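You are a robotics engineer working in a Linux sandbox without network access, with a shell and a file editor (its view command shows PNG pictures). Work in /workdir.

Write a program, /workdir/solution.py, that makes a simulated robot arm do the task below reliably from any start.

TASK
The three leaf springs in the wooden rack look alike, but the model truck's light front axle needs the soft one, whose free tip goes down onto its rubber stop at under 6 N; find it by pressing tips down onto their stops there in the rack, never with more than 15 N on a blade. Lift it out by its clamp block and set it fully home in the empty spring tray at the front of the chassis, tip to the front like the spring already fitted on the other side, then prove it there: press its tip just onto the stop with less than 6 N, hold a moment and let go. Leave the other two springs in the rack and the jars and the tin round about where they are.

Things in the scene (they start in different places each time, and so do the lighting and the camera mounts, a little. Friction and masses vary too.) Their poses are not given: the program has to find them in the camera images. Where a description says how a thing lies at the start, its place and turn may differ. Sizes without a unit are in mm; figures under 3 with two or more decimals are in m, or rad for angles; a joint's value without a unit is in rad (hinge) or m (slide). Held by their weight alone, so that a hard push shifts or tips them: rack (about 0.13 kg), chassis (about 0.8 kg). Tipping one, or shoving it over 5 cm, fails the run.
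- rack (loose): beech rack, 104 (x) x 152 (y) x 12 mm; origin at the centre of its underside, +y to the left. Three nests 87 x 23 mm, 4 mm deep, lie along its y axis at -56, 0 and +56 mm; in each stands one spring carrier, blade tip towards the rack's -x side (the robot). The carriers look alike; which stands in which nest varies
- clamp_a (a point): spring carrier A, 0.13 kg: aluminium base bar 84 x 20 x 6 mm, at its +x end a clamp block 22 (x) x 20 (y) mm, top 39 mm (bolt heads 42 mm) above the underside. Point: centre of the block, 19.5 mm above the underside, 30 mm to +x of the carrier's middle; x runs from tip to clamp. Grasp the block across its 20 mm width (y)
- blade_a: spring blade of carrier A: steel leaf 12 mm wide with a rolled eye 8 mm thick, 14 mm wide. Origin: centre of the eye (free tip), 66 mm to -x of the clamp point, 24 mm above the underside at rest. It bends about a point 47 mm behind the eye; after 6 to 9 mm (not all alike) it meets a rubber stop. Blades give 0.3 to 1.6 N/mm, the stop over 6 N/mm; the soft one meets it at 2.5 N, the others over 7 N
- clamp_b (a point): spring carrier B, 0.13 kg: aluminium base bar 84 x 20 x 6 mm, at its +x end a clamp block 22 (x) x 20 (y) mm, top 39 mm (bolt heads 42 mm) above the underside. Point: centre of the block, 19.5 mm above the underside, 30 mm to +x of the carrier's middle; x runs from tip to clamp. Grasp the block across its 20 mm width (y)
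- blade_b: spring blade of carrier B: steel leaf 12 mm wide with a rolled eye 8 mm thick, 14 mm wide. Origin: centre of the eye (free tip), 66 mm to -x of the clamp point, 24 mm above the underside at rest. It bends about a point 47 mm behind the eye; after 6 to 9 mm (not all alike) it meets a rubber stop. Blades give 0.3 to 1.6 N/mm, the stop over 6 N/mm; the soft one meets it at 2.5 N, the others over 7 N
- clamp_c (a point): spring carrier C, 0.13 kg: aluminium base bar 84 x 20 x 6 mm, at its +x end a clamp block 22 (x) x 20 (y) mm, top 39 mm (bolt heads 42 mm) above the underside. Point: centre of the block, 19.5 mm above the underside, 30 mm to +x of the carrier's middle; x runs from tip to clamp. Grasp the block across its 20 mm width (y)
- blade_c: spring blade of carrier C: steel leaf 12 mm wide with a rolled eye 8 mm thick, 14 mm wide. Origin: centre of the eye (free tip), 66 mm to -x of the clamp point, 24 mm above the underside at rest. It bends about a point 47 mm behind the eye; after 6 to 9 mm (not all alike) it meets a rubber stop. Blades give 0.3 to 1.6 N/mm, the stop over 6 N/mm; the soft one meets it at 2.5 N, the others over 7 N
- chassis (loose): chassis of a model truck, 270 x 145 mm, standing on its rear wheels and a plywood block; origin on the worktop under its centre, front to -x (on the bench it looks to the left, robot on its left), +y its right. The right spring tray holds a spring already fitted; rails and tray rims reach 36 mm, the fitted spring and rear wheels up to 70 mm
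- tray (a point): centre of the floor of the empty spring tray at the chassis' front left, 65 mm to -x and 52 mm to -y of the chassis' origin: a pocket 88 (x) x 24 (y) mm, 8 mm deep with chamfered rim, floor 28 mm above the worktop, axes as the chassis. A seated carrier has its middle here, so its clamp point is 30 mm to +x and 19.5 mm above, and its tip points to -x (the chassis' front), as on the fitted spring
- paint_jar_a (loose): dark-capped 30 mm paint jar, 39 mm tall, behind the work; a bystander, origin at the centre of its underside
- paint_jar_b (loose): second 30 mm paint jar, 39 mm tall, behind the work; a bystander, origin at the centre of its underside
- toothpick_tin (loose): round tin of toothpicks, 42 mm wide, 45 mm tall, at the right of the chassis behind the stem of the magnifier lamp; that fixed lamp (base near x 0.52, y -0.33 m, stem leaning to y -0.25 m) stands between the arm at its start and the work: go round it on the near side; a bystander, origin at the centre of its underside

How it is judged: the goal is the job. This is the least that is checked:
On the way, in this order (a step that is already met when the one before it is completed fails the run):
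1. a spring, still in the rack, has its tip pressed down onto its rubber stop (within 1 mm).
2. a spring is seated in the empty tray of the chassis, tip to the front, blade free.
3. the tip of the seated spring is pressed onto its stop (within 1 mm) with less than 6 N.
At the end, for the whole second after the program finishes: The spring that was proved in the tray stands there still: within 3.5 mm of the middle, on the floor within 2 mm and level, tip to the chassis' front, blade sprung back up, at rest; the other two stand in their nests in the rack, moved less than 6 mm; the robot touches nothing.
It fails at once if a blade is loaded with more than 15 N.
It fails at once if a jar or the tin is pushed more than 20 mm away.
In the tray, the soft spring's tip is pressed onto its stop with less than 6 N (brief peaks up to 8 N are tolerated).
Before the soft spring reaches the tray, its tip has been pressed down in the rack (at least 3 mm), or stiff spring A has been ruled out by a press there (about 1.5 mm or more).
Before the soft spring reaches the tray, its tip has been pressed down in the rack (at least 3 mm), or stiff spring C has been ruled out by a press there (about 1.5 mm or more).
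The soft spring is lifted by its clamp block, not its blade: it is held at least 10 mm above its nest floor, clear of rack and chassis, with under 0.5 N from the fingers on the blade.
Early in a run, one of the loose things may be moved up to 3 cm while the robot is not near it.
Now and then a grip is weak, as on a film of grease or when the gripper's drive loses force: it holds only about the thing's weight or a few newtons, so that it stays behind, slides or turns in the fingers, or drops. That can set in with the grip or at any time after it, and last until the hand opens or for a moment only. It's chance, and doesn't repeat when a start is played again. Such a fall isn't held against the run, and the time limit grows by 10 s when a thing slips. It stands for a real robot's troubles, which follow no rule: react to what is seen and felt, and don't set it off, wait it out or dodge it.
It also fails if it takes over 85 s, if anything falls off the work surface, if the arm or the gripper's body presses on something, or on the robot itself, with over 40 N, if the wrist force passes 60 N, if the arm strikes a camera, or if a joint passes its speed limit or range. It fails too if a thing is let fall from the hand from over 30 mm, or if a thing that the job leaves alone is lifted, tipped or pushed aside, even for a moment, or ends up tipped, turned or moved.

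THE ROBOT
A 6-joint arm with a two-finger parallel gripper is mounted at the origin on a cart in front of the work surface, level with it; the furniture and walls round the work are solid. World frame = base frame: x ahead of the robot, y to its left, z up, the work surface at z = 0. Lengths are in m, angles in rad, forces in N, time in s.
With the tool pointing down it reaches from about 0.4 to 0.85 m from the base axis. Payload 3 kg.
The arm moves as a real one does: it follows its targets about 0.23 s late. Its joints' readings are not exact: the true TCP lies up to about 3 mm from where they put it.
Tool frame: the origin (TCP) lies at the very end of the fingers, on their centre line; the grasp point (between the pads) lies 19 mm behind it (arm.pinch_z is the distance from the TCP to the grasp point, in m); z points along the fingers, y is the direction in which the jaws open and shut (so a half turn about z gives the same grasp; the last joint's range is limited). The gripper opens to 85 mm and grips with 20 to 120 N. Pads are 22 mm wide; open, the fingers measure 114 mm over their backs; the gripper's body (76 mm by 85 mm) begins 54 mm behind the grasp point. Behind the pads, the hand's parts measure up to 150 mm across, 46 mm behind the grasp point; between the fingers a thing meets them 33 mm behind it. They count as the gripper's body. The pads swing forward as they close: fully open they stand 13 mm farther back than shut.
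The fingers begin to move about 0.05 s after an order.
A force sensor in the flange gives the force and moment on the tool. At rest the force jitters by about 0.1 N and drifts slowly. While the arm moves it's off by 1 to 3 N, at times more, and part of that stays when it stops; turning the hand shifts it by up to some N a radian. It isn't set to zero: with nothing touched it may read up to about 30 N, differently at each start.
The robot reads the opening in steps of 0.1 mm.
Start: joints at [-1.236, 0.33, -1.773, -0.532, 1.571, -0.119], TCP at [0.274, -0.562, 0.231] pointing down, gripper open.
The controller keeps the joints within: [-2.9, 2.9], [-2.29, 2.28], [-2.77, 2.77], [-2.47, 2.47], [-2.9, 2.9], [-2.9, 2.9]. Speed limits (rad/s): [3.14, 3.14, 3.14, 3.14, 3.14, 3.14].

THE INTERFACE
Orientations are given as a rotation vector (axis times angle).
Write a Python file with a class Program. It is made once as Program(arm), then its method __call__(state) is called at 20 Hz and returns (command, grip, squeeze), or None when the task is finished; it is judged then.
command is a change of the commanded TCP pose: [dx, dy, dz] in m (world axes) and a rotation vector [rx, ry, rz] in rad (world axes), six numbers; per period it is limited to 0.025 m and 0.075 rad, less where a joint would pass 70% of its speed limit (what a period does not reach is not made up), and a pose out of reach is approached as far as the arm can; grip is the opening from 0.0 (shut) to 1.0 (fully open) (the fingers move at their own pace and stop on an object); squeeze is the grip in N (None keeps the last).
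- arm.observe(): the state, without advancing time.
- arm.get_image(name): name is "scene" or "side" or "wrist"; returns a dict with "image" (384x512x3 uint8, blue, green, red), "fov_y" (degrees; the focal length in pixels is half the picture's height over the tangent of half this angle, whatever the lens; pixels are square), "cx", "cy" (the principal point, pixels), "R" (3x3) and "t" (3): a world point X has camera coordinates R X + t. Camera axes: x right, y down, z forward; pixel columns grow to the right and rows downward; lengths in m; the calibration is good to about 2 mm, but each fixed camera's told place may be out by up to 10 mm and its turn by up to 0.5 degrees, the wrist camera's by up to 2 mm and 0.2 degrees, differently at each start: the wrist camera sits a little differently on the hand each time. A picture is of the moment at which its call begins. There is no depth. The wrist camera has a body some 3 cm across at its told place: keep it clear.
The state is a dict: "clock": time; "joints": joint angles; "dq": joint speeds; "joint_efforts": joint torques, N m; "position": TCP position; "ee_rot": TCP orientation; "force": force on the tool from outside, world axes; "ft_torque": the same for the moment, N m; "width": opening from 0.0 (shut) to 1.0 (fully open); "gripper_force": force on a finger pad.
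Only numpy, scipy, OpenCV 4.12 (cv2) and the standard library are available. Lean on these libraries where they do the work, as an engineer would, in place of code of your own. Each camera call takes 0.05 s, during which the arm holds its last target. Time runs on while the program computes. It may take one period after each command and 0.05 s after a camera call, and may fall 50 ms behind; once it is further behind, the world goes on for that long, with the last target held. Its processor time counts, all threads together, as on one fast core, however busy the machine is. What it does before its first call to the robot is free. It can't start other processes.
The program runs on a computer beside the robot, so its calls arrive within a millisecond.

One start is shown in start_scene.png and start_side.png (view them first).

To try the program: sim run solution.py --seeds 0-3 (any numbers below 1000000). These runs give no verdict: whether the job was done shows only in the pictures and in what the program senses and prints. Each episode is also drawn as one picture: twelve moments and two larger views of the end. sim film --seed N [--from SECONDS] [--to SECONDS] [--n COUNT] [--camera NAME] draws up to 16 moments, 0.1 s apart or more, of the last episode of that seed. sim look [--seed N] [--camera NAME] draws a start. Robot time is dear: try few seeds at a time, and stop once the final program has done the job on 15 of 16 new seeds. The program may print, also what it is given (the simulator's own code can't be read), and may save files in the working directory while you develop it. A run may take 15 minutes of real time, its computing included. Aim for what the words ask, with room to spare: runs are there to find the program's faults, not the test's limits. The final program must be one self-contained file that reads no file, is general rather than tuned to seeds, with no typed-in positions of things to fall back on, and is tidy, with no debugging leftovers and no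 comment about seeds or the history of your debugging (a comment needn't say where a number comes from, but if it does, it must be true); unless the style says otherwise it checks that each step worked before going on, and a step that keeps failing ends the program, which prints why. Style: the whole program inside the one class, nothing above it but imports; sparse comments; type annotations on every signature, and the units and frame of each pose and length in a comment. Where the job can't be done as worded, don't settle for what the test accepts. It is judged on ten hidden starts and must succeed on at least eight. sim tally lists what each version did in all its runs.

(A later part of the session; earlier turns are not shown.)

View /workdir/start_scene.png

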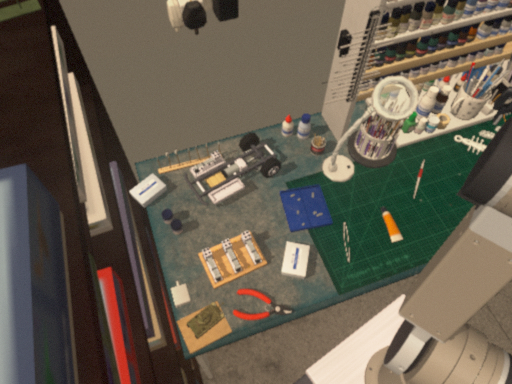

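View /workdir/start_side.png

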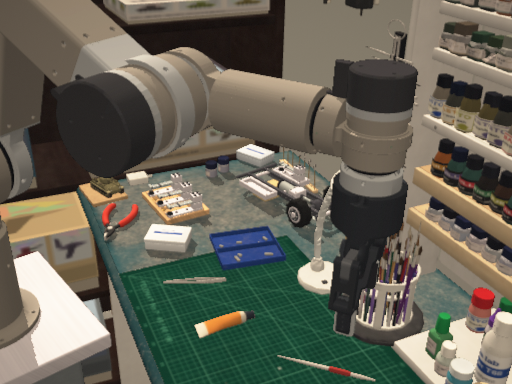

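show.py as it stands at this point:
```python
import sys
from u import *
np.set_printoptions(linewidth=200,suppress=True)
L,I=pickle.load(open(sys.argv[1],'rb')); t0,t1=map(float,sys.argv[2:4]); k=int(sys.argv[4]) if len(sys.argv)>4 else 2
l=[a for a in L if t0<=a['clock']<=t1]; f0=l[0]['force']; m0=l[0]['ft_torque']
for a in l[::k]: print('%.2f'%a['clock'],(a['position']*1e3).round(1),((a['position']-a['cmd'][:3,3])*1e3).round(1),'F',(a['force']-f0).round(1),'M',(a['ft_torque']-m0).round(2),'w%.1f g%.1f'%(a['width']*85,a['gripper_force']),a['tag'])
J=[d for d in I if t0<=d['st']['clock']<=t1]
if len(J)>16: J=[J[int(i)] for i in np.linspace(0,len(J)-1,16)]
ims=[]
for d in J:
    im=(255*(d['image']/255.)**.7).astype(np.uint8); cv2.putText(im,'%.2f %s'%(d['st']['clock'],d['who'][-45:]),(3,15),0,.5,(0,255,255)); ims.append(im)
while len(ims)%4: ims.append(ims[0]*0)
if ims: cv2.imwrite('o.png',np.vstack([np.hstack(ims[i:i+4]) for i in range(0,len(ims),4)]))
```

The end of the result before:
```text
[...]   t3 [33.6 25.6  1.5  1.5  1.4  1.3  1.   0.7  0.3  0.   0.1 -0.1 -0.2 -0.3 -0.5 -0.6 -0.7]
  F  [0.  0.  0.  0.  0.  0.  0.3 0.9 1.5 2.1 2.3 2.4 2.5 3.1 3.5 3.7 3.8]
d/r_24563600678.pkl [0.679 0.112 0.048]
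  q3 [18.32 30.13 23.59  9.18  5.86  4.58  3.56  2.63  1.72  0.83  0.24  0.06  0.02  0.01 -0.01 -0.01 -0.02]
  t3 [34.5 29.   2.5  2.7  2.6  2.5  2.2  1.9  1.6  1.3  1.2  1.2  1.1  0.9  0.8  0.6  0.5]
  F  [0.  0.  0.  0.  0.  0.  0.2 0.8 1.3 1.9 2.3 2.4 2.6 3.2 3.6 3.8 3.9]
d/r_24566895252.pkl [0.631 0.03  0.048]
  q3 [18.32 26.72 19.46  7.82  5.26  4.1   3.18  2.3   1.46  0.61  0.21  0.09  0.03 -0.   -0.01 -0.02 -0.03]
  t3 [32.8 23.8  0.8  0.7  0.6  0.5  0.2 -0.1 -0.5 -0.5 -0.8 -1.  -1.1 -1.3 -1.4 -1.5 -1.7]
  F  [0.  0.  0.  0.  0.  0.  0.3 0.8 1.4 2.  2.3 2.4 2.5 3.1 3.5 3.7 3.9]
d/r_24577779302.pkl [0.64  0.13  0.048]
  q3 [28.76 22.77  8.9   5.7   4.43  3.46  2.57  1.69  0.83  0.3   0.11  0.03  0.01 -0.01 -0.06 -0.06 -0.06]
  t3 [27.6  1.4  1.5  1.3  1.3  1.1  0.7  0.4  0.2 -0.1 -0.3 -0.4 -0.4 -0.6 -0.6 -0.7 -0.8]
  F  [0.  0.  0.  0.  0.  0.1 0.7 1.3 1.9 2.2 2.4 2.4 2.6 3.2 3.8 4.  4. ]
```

```bash
cd /workdir; cat > inj.py <<'E'

_R=Program
class Program(_R):
    t0=None; done=False; seat=None
    def transfer(s,c,t):
        if s.seat is None: s.seat=t@s.pose(.03); s.org=c
        return (yield from super().transfer(c,t))
    def fault(s,st,r):
        if r is None or s.done or s.seat is None or s.held_error is None: return r
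        h=s.hand(); prog=1-s.distance(h,s.seat)/s.distance(s.org,s.seat); z=h[2,3]
        if s.t0 is None and eval(COND): s.t0=st['clock']; print('FAULT at',s.t0,(h[:3,3]*1e3).round())
        if s.t0 is not None:
            if st['clock']-s.t0>DUR-.01 or s.gap>.01: s.done=True
            else: return r[0],GAP/85,r[2]
        return r
E
cat > fi.sh <<'E'
# seed cond gap dur
cat solution.py rec.py inj.py > t$1.py; printf 'COND=%s\nGAP=%s\nDUR=%s\n' "'$2'" $3 $4 >> t$1.py; sim run t$1.py --seeds $1 | grep -v -e Nest -e printed -e '^1 run'
E
bash fi.sh 4 'z>.03' 19.9 9; bash fi.sh 6 'prog>.55' 20.5 .5; bash fi.sh 8 'prog>.4' 19.8 .3;  bash fi.sh 10 'prog>.97' 20.5 .5
```

```text
seed 4: ran (51.43 s, 0.38 s of it while the program computed)
  peaks (forces smoothed over 0.04 s; joint_speed as a share of its limit): {'wrist_N': 16.52, 'joint_speed': 0.41}
    The grip is slipping
    FAULT at 22.8 [539.  60.  30.]
    The grip is slipping
    seat [   1.4 -136.   -17.7] [-1.3  3.4 72.6]
    The spring is not seated: taking it again
    seat [-1.   0.1  0.9] [-0.5  0.5 -0.3]
    Proved: stop met at 2.4 N, held at 3.8 N
    round_lamp@0.0 find_row@1.2 find_soft@3.4 find_tray@10.9 visit@14.4 transfer@17.5 inspect@25.6 transfer@27.8 inspect@38.9 prove@41.2 @50.1
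    /workdir/d/r_24682335320.pkl herr -1.5 worktop -1.0 shift 1.4 peak rack 3.6 tray 3.8
seed 4 drawn, picture: /workdir/pics/film_30_4.png
seed 6: stopped at 28.65 s: the force at the wrist passed 60 N (28.65 s, 0.1 s of it while the program computed)
  peaks (forces smoothed over 0.04 s; joint_speed as a share of its limit): {'wrist_N': 61.43, 'joint_speed': 0.44}
    FAULT at 23.4 [584.  82.  75.]
    The grip is slipping
    seat [ 29.5 -49.3 -26.8] [-0.5  0.4 21. ]
    The spring is not seated: taking it again
seed 6 drawn, picture: /workdir/pics/film_31_6.png
seed 8: ran (38.64 s, 0.19 s of it while the program computed)
  peaks (forces smoothed over 0.04 s; joint_speed as a share of its limit): {'wrist_N': 3.96, 'joint_speed': 0.43}
    FAULT at 22.1 [561.  36.  75.]
    The grip is slipping
    seat [ 0.7 -0.4  0.6] [-0.9  0.5 -0.3]
    Proved: stop met at 2.4 N, held at 3.8 N
    round_lamp@0.0 find_row@1.2 find_soft@3.1 find_tray@10.8 visit@13.5 transfer@16.8 inspect@26.9 prove@28.9 @37.3
    /workdir/d/r_24792475051.pkl herr 0.8 worktop -1.2 shift 2.0 peak rack 3.7 tray 3.9
seed 8 drawn, picture: /workdir/pics/film_32_8.png
seed 10: ran (40.1 s, 0.15 s of it while the program computed)
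  peaks (forces smoothed over 0.04 s; joint_speed as a share of its limit): {'wrist_N': 25.23, 'joint_speed': 0.44}
    FAULT at 25.05 [585.  82.  71.]
    The grip is slipping
    seat [-0.  -1.5 -0. ] [-1.   0.6  0. ]
    Proved: stop met at 2.4 N, held at 3.8 N
    round_lamp@0.0 find_row@1.2 find_soft@3.3 find_tray@10.9 visit@14.8 transfer@18.3 inspect@27.9 prove@29.9 @38.8
    /workdir/d/r_24850140269.pkl herr -0.5 worktop -1.1 shift 2.5 peak rack 3.7 tray 3.8
seed 10 drawn, picture: /workdir/pics/film_33_10.png
```

```bash
cd /workdir; sim film --seed 6 --from 23 --to 28.6 --n 12 --camera wrist; python3 show.py d/r_24682335320.pkl 19.5 26 2 | cut -c1-140; python3 show.py d/r_24850140269.pkl 24.8 28 1 | cut -c1-140
```

View /workdir/pics/film_31_6.png

```text
picture: /workdir/pics/part_1_6.png
19.50 [541.2  59.3  25.1] [-1.4 -0.1  4.1] F [0. 0. 0.] M [0. 0. 0.] w36.0 g0.0 transfer/transfer/grasp/settle
19.60 [540.9  59.3  22.7] [-1.7 -0.1  1.6] F [-0.3  0.1 -0.4] M [ 0.   -0.   -0.01] w36.0 g0.0 transfer/transfer/grasp/settle
19.70 [540.8  59.3  21.4] [-1.8 -0.1  0.3] F [-0.1 -0.7 -0.2] M [-0.   -0.01 -0.01] w36.0 g0.0 transfer/transfer/grasp/settle
19.80 [540.7  59.3  20.8] [-1.9 -0.1 -0.2] F [-0.5  0.2 -0.2] M [-0.02  0.01 -0.01] w36.0 g0.0 transfer/transfer/grasp/settle
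19.90 [541.6  59.3  21.1] [-1.  -0.1  0.1] F [-0.5  0.7  0.3] M [ 0.01 -0.01 -0.01] w36.0 g0.0 transfer/transfer/grasp/settle
20.00 [542.1  59.3  21.3] [-0.5 -0.1  0.3] F [-0.4  0.5 -0.6] M [ 0.02 -0.01 -0.01] w36.0 g0.0 transfer/transfer/grasp/wait
20.10 [542.3  59.2  21.4] [-0.3 -0.1  0.4] F [-0.3  0.4 -1.1] M [-0.01  0.   -0.01] w22.8 g0.0 transfer/transfer/grasp/wait
20.20 [542.6  59.2  21.7] [ 0.  -0.1  0.6] F [-0.1  0.2 -1. ] M [ 0.02 -0.01 -0.01] w18.9 g51.9 transfer/transfer/grasp/wait
20.30 [542.6  59.2  21.7] [ 0.  -0.1  0.6] F [-0.4  0.2 -1.3] M [-0.    0.02 -0.01] w18.9 g51.9 transfer/transfer/grasp/wait
20.40 [542.6  59.2  21.7] [ 0.  -0.1 -1.1] F [-0.3  0.3 -1.2] M [-0.    0.01 -0.01] w18.9 g51.9 transfer/transfer/carry/move
20.55 [542.6  59.2  21.7] [ 0.  -0.1 -2.7] F [-0.4 -0.1 -1.1] M [0.01 0.02 0.02] w18.9 g51.9 transfer/transfer/set_down/lower/drift
20.70 [542.6  59.2  21.7] [ 0.  -0.1 -2.2] F [-0.2  0.4 -1.4] M [-0.01  0.02  0.02] w18.9 g51.9 transfer/transfer/set_down/lower/drift
20.85 [542.4  59.2  22.5] [-0.2 -0.1 -0.9] F [-0.3 -0.6 -1.3] M [-0.04 -0.02  0.01] w18.9 g51.8 transfer/transfer/set_down/lower/drift
21.00 [542.7  59.2  23.5] [ 0.1 -0.1  0.6] F [-1.   0.2 -1.9] M [0.01 0.   0.  ] w18.9 g51.8 transfer/transfer/set_down/lower/drift
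21.10 [542.8  59.2  23.6] [ 0.2 -0.1  1.3] F [-1.3  0.3 -1.6] M [ 0.01  0.02 -0.01] w18.9 g51.8 transfer/transfer/set_down/lower/drift
21.25 [542.8  59.2  23.6] [ 0.2 -0.1  1.8] F [-1.4  0.1 -1.6] M [-0.01  0.   -0.01] w18.9 g51.8 transfer/transfer/set_down/lower/drift
21.40 [542.8  59.2  23.6] [ 0.2 -0.1  2.3] F [-1.5  0.1 -1.8] M [-0.    0.01 -0.01] w18.9 g51.8 transfer/transfer/set_down/lower/drift
21.50 [542.8  59.2  23.6] [ 0.2 -0.1  2.8] F [-1.3  0.2 -1.6] M [-0.01  0.02 -0.  ] w18.9 g51.8 transfer/transfer/set_down/lower/drift
21.65 [542.8  58.8  23.6] [ 0.2 -0.6  3.3] F [-1.   0.3 -0.7] M [-0.02  0.02 -0.  ] w18.9 g51.8 transfer/transfer/set_down/lower/drift
21.80 [542.7  58.7  22.3] [ 0.1 -0.7  2.5] F [-0.3  0.2 -1. ] M [-0.02 -0.02  0.01] w18.9 g51.8 transfer/transfer/set_down/lower/drift
21.90 [542.7  58.7  21.6] [ 0.5 -0.8  0.7] F [-1.2  0.   5.4] M [-0.03  0.26  0.  ] w18.9 g52.5 transfer/transfer/set_down/carry/move
22.05 [543.4  58.7  21.7] [ 2.8 -1.2 -3.7] F [-0.2  0.5  0.3] M [0.01 0.16 0.  ] w18.9 g52.0 transfer/transfer/set_down/carry/move
22.20 [543.6  58.5  21.7] [ 4.6 -1.8 -8.1] F [ 2.5 -0.1 11.4] M [-0.08 -0.62  0.  ] w18.9 g53.6 transfer/transfer/set_down/carry/move
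22.30 [541.5  58.7  22.3] [ 2.9 -1.8 -8.9] F [ 0.5 -0.4 -1.5] M [-0.07 -0.19  0.01] w18.9 g52.1 transfer/transfer/set_down/settle
22.40 [539.8  59.   24.1] [ 1.2 -1.4 -7. ] F [ 0.8 -0.  -1.5] M [-0.03 -0.13  0.  ] w18.9 g51.8 transfer/transfer/set_down/settle
22.50 [539.1  59.2  26.4] [ 0.6 -1.2 -4.7] F [ 0.3 -0.1 -2.2] M [-0.04 -0.14  0.02] w18.9 g51.8 transfer/transfer/set_down/settle
22.60 [538.5  59.5  27.8] [-0.  -1.  -3.4] F [ 0.3 -0.4 -2.4] M [-0.05 -0.16  0.03] w18.9 g51.8 transfer/transfer/set_down/settle
22.70 [538.4  59.8  29.2] [-0.2 -0.7 -1.9] F [ 0.4 -0.3 -2.2] M [-0.04 -0.18  0.03] w18.9 g51.8 transfer/transfer/set_down/settle
22.80 [538.5  59.9  30.3] [-0.1 -0.5 -0.8] F [-0.3  0.  -2.1] M [-0.03 -0.16  0.01] w18.9 g51.8 transfer/transfer/set_down/settle
22.90 [538.6  60.   31. ] [ 0.  -0.4 -0.2] F [ 0.6 -0.3 -2.2] M [-0.05 -0.17  0.02] w19.9 g1.6 transfer/transfer/set_down/settle
23.00 [538.7  60.1  31.4] [ 0.2 -0.3  0.5] F [ 0.3 -0.2 -1.7] M [-0.03 -0.13  0.02] w19.9 g0.3 transfer/transfer/set_down/lower/drift
23.15 [538.7  60.1  31.6] [ 0.1 -0.3  1.2] F [ 0.2 -0.6 -1.2] M [-0.05 -0.14  0.01] w19.9 g0.4 transfer/transfer/set_down/lower/drift
23.30 [538.7  60.1  31.6] [ 0.1 -0.3  1.7] F [-0.  -0.5 -1.4] M [-0.06 -0.14  0.03] w19.9 g0.4 transfer/transfer/set_down/lower/drift
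23.40 [538.7  60.2  31.6] [ 0.1 -0.3  2.2] F [-0.1 -0.6 -1.5] M [-0.06 -0.12  0.04] w19.9 g0.4 transfer/transfer/set_down/lower/drift
23.55 [538.7  60.2  31.6] [ 0.1 -0.2  2.7] F [ 0.1 -0.5 -1.2] M [-0.07 -0.12  0.04] w19.9 g0.4 transfer/transfer/set_down/lower/drift
23.70 [538.7  60.2  31.6] [ 0.1 -0.2  3.2] F [ 0.1 -0.4 -1.3] M [-0.08 -0.13  0.02] w19.9 g0.4 transfer/transfer/set_down/lower/drift
23.80 [538.8  60.2  31.2] [ 0.2 -0.2  3.4] F [-0.4 -0.8  0.7] M [-0.07 -0.03  0.03] w19.9 g0.6 transfer/transfer/set_down/lower/drift
23.95 [538.8  60.2  29.9] [ 0.3 -0.2  2.6] F [-0.4 -0.4  0.8] M [-0.06 -0.08  0.02] w19.9 g0.6 transfer/transfer/set_down/lower/drift
24.10 [538.8  60.2  28.8] [ 0.2 -0.2  2. ] F [-0.  -0.5  0.4] M [-0.06 -0.09  0.01] w19.9 g0.4 transfer/transfer/set_down/lower/drift
24.20 [538.7  60.2  28.3] [ 0.2 -0.2  1.9] F [-0.3 -0.5  0.4] M [-0.06 -0.08  0.03] w19.9 g0.4 transfer/transfer/set_down/lower/drift
24.35 [538.8  60.2  27.7] [ 0.2 -0.2  1.8] F [-0.3 -0.1  0.3] M [-0.03 -0.09  0.02] w19.9 g0.5 transfer/transfer/set_down/lower/drift
24.50 [538.8  60.2  27.1] [ 0.2 -0.2  1.4] F [-0.1 -0.   0.1] M [-0.06 -0.07  0.  ] w19.9 g0.5 transfer/transfer/wait
24.60 [538.8  60.2  26.7] [ 0.2 -0.2  1.1] F [-0.2  0.2 -0.6] M [-0.04 -0.1   0.02] w25.8 g0.0 transfer/transfer/wait
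24.70 [538.8  60.2  26.5] [ 0.2 -0.2  0.8] F [ 0.3  0.3 -0.1] M [-0.03 -0.13  0.02] w35.9 g0.0 transfer/transfer/wait
24.80 [538.8  60.2  26.3] [ 0.2 -0.2  0.7] F [ 0.4  0.2 -0.2] M [-0.01 -0.12  0.01] w36.0 g0.0 transfer/transfer/wait
24.90 [538.8  60.2  26.3] [ 0.2 -0.2 -2.6] F [ 0.1  0.5 -0.5] M [-0.02 -0.11  0.01] w36.0 g0.0 transfer/transfer/rise/move
25.00 [538.8  60.2  26.3] [  0.2  -0.2 -10.6] F [-0.1  0.4 -0.2] M [-0.03 -0.11  0.  ] w36.0 g0.0 transfer/transfer/rise/move
25.10 [539.   60.2  26.8] [  0.4  -0.2 -21.7] F [ 0.9 -0.5 -0.8] M [-0.03 -0.16  0.01] w36.0 g0.0 transfer/transfer/rise/move
25.20 [538.2  60.2  31.7] [ -0.4  -0.2 -31.1] F [-0.  -0.1 -1.9] M [-0.05 -0.11  0.01] w36.0 g0.0 transfer/transfer/rise/move
25.30 [537.9  60.2  41.1] [ -0.7  -0.2 -36. ] F [-0.2 -0.3 -2.2] M [-0.05 -0.12  0.04] w36.0 g0.0 transfer/transfer/rise/move
25.40 [538.5  60.2  53.5] [ -0.1  -0.2 -35.2] F [ 0.1  0.2 -1.6] M [-0.04 -0.15  0.02] w36.0 g0.0 transfer/transfer/rise/move
25.50 [538.7  60.2  66.5] [  0.1  -0.2 -30.3] F [-0.5 -0.9 -1.6] M [-0.04 -0.13  0.01] w36.0 g0.0 transfer/transfer/rise/move
25.60 [538.8  60.2  78.5] [  5.3  -1.6 -22.4] F [-0.2 -0.2 -1. ] M [-0.03 -0.13  0.01] w36.0 g0.0 inspect/go/move
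25.70 [538.5  60.2  88.4] [ 21.9  -6.  -15.7] F [ 0.5 -0.5 -1. ] M [-0.03 -0.11  0.03] w36.0 g0.0 inspect/go/move
25.80 [537.   60.2  97.4] [ 40.9 -11.4 -10.4] F [ 0.8 -0.4 -0.4] M [-0.04 -0.18  0.03] w36.0 g0.0 inspect/go/move
25.90 [525.9  61.8 101.6] [ 42.1 -13.1  -8.4] F [ 1.  -1.1 -0.1] M [-0.06 -0.12  0.02] w36.0 g0.0 inspect/go/move
26.00 [511.3  65.4 105.4] [27.5 -9.4 -4.6] F [-0.9  0.2  0.3] M [-0.02 -0.05  0.01] w36.0 g0.0 inspect/go/settle
24.85 [584.   81.3  75. ] [-3.4 -0.7  6.4] F [0. 0. 0.] M [0. 0. 0.] w18.9 g51.7 transfer/transfer/set_down/carry/move
24.90 [584.7  81.4  74.9] [-2.7 -0.6  8.6] F [-0.1  0.2 -0.1] M [-0.02  0.01 -0.  ] w18.9 g51.7 transfer/transfer/set_down/carry/move
24.95 [585.3  81.5  74.3] [-2.  -0.5 10.7] F [ 0.3 -0.3  0.9] M [ 0.01  0.02 -0.01] w18.9 g51.7 transfer/transfer/set_down/carry/move
25.05 [585.4  81.7  70.8] [-2.  -0.3 10.2] F [0.6 0.1 0.7] M [ 0.03  0.02 -0.01] w18.9 g51.7 transfer/transfer/set_down/carry/move
25.10 [585.   81.8  68.7] [-2.4 -0.2 10.8] F [0.2 0.8 0.1] M [ 0.01  0.02 -0.02] w18.9 g51.7 transfer/transfer/set_down/carry/move
25.15 [585.2  81.9  66.9] [-2.2 -0.2  8.6] F [0.1 0.5 0.5] M [ 0.01  0.01 -0.01] w20.5 g0.0 transfer/transfer/set_down/carry/move
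25.25 [586.5  82.   63.9] [-0.8 -0.1  5.6] F [ 2.  -0.2  8.9] M [ 0.01 -0.38 -0.  ] w20.5 g4.7 transfer/transfer/set_down/settle
25.30 [587.5  82.   63.1] [ 0.2 -0.1  4.8] F [ 1.7  0.  14.4] M [ 0.01 -0.   -0.02] w20.5 g9.6 transfer/transfer/set_down/settle
25.35 [588.1  82.   62.5] [ 0.8 -0.1  4.2] F [ 0.3 -0.1 19.6] M [-0.03  0.17 -0.01] w20.6 g13.5 transfer/transfer/set_down/settle
25.40 [588.5  82.   62.2] [ 1.2 -0.1  3.9] F [ 0.4 -0.1 23. ] M [-0.02  0.23  0.02] w20.6 g15.4 transfer/transfer/set_down/settle
25.45 [588.8  82.   62. ] [ 1.5 -0.   3.7] F [ 1.9  0.2 22.2] M [-0.01 -0.15  0.02] w20.6 g15.6 transfer/transfer/set_down/settle
25.50 [589.   82.   61.8] [ 1.7 -0.   3.5] F [ 0.6  0.  24.8] M [-0.05  0.21 -0.02] w20.6 g16.8 transfer/transfer/set_down/settle
25.55 [589.1  82.   61.7] [ 1.8 -0.   3.4] F [ 2.3  0.3 23.5] M [-0.02  0.01 -0.02] w20.6 g17.5 transfer/transfer/set_down/settle
25.60 [589.1  82.   61.6] [ 1.8 -0.   3.3] F [ 1.6 -0.1 24.8] M [-0.02  0.16 -0.01] w20.6 g18.1 transfer/transfer/set_down/settle
25.65 [589.   82.1  61.2] [ 1.7 -0.   2.9] F [ 0.9  0.9 -1.7] M [ 0.01 -0.37 -0.01] w18.6 g48.8 transfer/transfer/set_down/settle
25.70 [588.8  82.   60.5] [ 1.4 -0.   2.3] F [1.9 0.6 0.4] M [ 0.02 -0.51 -0.  ] w18.6 g49.0 transfer/transfer/set_down/settle
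25.75 [588.6  82.   60.2] [ 1.3 -0.   1.9] F [ 1.9 -0.1  0.2] M [ 0.03 -0.53  0.01] w18.6 g49.0 transfer/transfer/set_down/settle
25.80 [588.6  82.   59.9] [ 1.2 -0.   1.7] F [2.  0.  0.6] M [ 0.04 -0.52  0.01] w18.6 g49.0 transfer/transfer/set_down/settle
25.85 [588.5  82.   59.8] [ 1.2 -0.   1.5] F [2.7 0.5 0.7] M [ 0.04 -0.52  0.02] w18.6 g49.0 transfer/transfer/set_down/settle
25.90 [588.5  82.   59.7] [ 1.1 -0.   1.4] F [2.5 0.6 0.5] M [ 0.04 -0.52  0.  ] w18.6 g49.0 transfer/transfer/set_down/settle
25.95 [588.5  82.   59.7] [ 1.1 -0.   1.4] F [2.3 0.7 0.7] M [ 0.04 -0.54  0.  ] w18.6 g49.0 transfer/transfer/set_down/settle
26.00 [588.5  82.   59.7] [ 1.1 -0.   1.4] F [2.8 0.6 1. ] M [ 0.06 -0.56  0.02] w18.6 g49.0 transfer/transfer/set_down/settle
26.05 [588.4  82.   59.6] [ 1.1 -0.   1.3] F [2.7 0.7 0.6] M [ 0.06 -0.59  0.  ] w18.6 g49.0 transfer/transfer/set_down/settle
26.10 [588.4  82.   59.6] [ 1.1 -0.   1.3] F [2.9 0.5 0.7] M [ 0.05 -0.58  0.01] w18.6 g49.0 transfer/transfer/set_down/settle
26.15 [588.4  82.   59.6] [ 1.1 -0.   1.3] F [2.6 0.5 0.6] M [ 0.04 -0.48 -0.01] w18.6 g48.9 transfer/transfer/set_down/settle
26.20 [588.4  82.   59.6] [ 1.1 -0.   1.3] F [2.8 0.5 0.5] M [ 0.03 -0.5  -0.02] w18.6 g49.0 transfer/transfer/set_down/settle
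26.25 [588.4  82.   59.6] [ 1.1 -0.   1.3] F [2.8 0.3 0.6] M [ 0.04 -0.52 -0.  ] w18.6 g49.0 transfer/transfer/set_down/settle
26.30 [588.4  82.   59.6] [ 1.1 -0.   1.3] F [2.9 0.5 0.6] M [ 0.05 -0.52 -0.01] w18.6 g48.9 transfer/transfer/set_down/settle
26.35 [588.4  82.   59.6] [ 1.1 -0.   1.3] F [2.7 0.6 0.7] M [ 0.03 -0.53 -0.01] w18.6 g49.0 transfer/transfer/set_down/settle
26.40 [588.4  82.   59.6] [ 1.1 -0.   1.3] F [2.7 0.5 0.5] M [ 0.06 -0.5  -0.01] w18.6 g49.0 transfer/transfer/set_down/settle
26.45 [588.4  82.   59.6] [ 1.1 -0.   1.3] F [2.5 0.6 0.7] M [ 0.05 -0.53 -0.02] w18.6 g48.9 transfer/transfer/set_down/settle
26.50 [588.4  82.   59.6] [ 1.1 -0.   1.3] F [2.7 0.6 0.7] M [ 0.06 -0.52 -0.02] w18.6 g48.9 transfer/transfer/set_down/settle
26.55 [588.4  82.   59.6] [ 1.1 -0.   1.3] F [2.8 0.6 0.7] M [ 0.05 -0.51 -0.01] w18.6 g48.9 transfer/transfer/set_down/settle
26.60 [588.4  82.   59.6] [ 1.1 -0.   1.3] F [2.7 0.6 0.9] M [ 0.05 -0.53  0.  ] w18.6 g49.0 transfer/transfer/set_down/settle
26.65 [588.4  81.9  59.6] [ 1.1 -0.2  1.3] F [2.5 1.  0.3] M [ 0.11 -0.42 -0.02] w18.6 g48.9 transfer/transfer/set_down/settle
26.70 [588.4  81.8  59.6] [ 1.  -0.3  1.3] F [3.8 0.8 1.5] M [ 0.14 -0.65 -0.  ] w18.6 g48.9 transfer/transfer/set_down/settle
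26.75 [587.9  81.8  59.2] [ 0.6 -0.3  1.3] F [2.5 1.  0.4] M [ 0.02 -0.49  0.01] w18.6 g48.9 transfer/transfer/set_down/lower/drift
26.80 [587.7  81.8  59. ] [ 0.3 -0.3  1.5] F [3.1 0.7 0.6] M [ 0.02 -0.5   0.  ] w18.6 g48.9 transfer/transfer/set_down/lower/drift
26.90 [587.6  81.8  58.9] [ 0.2 -0.3  1.9] F [2.6 0.5 0.7] M [ 0.01 -0.54  0.02] w18.6 g48.9 transfer/transfer/set_down/lower/drift
26.95 [587.5  81.8  58.9] [ 0.2 -0.3  2.2] F [2.9 0.3 0.6] M [ 0.02 -0.54  0.  ] w18.6 g48.9 transfer/transfer/set_down/lower/drift
27.00 [587.3  81.8  58.5] [ 0.  -0.3  2.2] F [2.2 1.1 0.1] M [ 0.01 -0.5  -0.01] w18.6 g49.0 transfer/transfer/set_down/lower/drift
27.10 [587.2  81.7  57.8] [-0.1 -0.4  1.5] F [0.8 0.4 6.9] M [ 0.12 -0.16  0.01] w18.6 g49.8 transfer/transfer/wait
27.15 [587.4  81.7  57.8] [ 0.1 -0.4  1.5] F [-0.4  0.3 10. ] M [0.07 0.19 0.01] w18.6 g50.5 transfer/transfer/wait
27.20 [587.3  81.7  57.3] [-0.1 -0.4  1. ] F [0.7 0.4 1.8] M [ 0.05  0.02 -0.01] w24.5 g0.0 transfer/transfer/wait
27.25 [587.1  81.7  56.8] [-0.3 -0.4  0.5] F [0.7 0.2 1.4] M [ 0.05  0.04 -0.02] w31.9 g0.0 transfer/transfer/wait
27.30 [587.   81.7  56.6] [-0.3 -0.4  0.3] F [0.1 0.4 1.5] M [ 0.04  0.05 -0.02] w35.8 g0.0 transfer/transfer/wait
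27.35 [587.3  81.7  56.8] [-0.  -0.4  0.5] F [0.6 0.1 1.8] M [0.03 0.03 0.  ] w36.0 g0.0 transfer/transfer/wait
27.40 [587.4  81.7  56.8] [ 0.1 -0.4  0.5] F [0.2 0.1 1.4] M [ 0.02 -0.01 -0.02] w36.0 g0.0 transfer/transfer/wait
27.45 [587.4  81.7  56.8] [ 0.1 -0.4  0.5] F [0.1 0.  1.6] M [ 0.04  0.   -0.01] w36.0 g0.0 transfer/transfer/wait
27.50 [587.4  81.9  56.9] [ 0.1 -0.1 -2.5] F [0.7 0.3 1.5] M [ 0.03  0.03 -0.01] w36.0 g0.0 transfer/transfer/rise/move
27.55 [587.4  82.2  56.9] [ 0.1  0.1 -6.4] F [ 0.8 -0.   1.6] M [ 0.05  0.02 -0.01] w36.0 g0.0 transfer/transfer/rise/move
27.60 [587.4  82.3  56.9] [  0.1   0.2 -11.6] F [0.7 0.4 1.2] M [ 0.05  0.01 -0.02] w36.0 g0.0 transfer/transfer/rise/move
27.65 [587.4  82.3  56.9] [  0.1   0.2 -17.9] F [0.7 0.2 1.6] M [0.04 0.02 0.01] w36.0 g0.0 transfer/transfer/rise/move
27.70 [587.4  82.3  57.2] [  0.1   0.2 -24.3] F [ 0.7 -0.4  0.9] M [ 0.03  0.   -0.03] w36.0 g0.0 transfer/transfer/rise/move
27.75 [587.   82.3  59. ] [ -0.3   0.2 -28.8] F [ 0.7 -0.2  1.1] M [ 0.04  0.01 -0.01] w36.0 g0.0 transfer/transfer/rise/move
27.80 [586.4  82.3  62.2] [ -0.9   0.2 -30.8] F [0.6 0.5 1.4] M [ 0.03  0.03 -0.01] w36.0 g0.0 transfer/transfer/rise/move
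27.85 [585.9  82.3  66.7] [ -1.4   0.2 -30.2] F [0.6 0.1 0.3] M [-0.02 -0.01 -0.02] w36.0 g0.0 transfer/transfer/rise/move
27.90 [585.4  82.3  71.8] [ -2.    0.2 -28.2] F [-0.2  0.3  0.5] M [ 0.02 -0.03 -0.01] w36.0 g0.0 transfer/transfer/rise/move
27.95 [584.8  82.3  76.9] [ -2.1  -5.5 -24.1] F [0.4 0.1 0.6] M [ 0.01  0.01 -0.  ] w36.0 g0.0 inspect/go/move
28.00 [584.   82.3  81.4] [ -2.1 -13.5 -20.8] F [0.2 0.3 0.6] M [ 0.02 -0.01 -0.01] w36.0 g0.0 inspect/go/move
```

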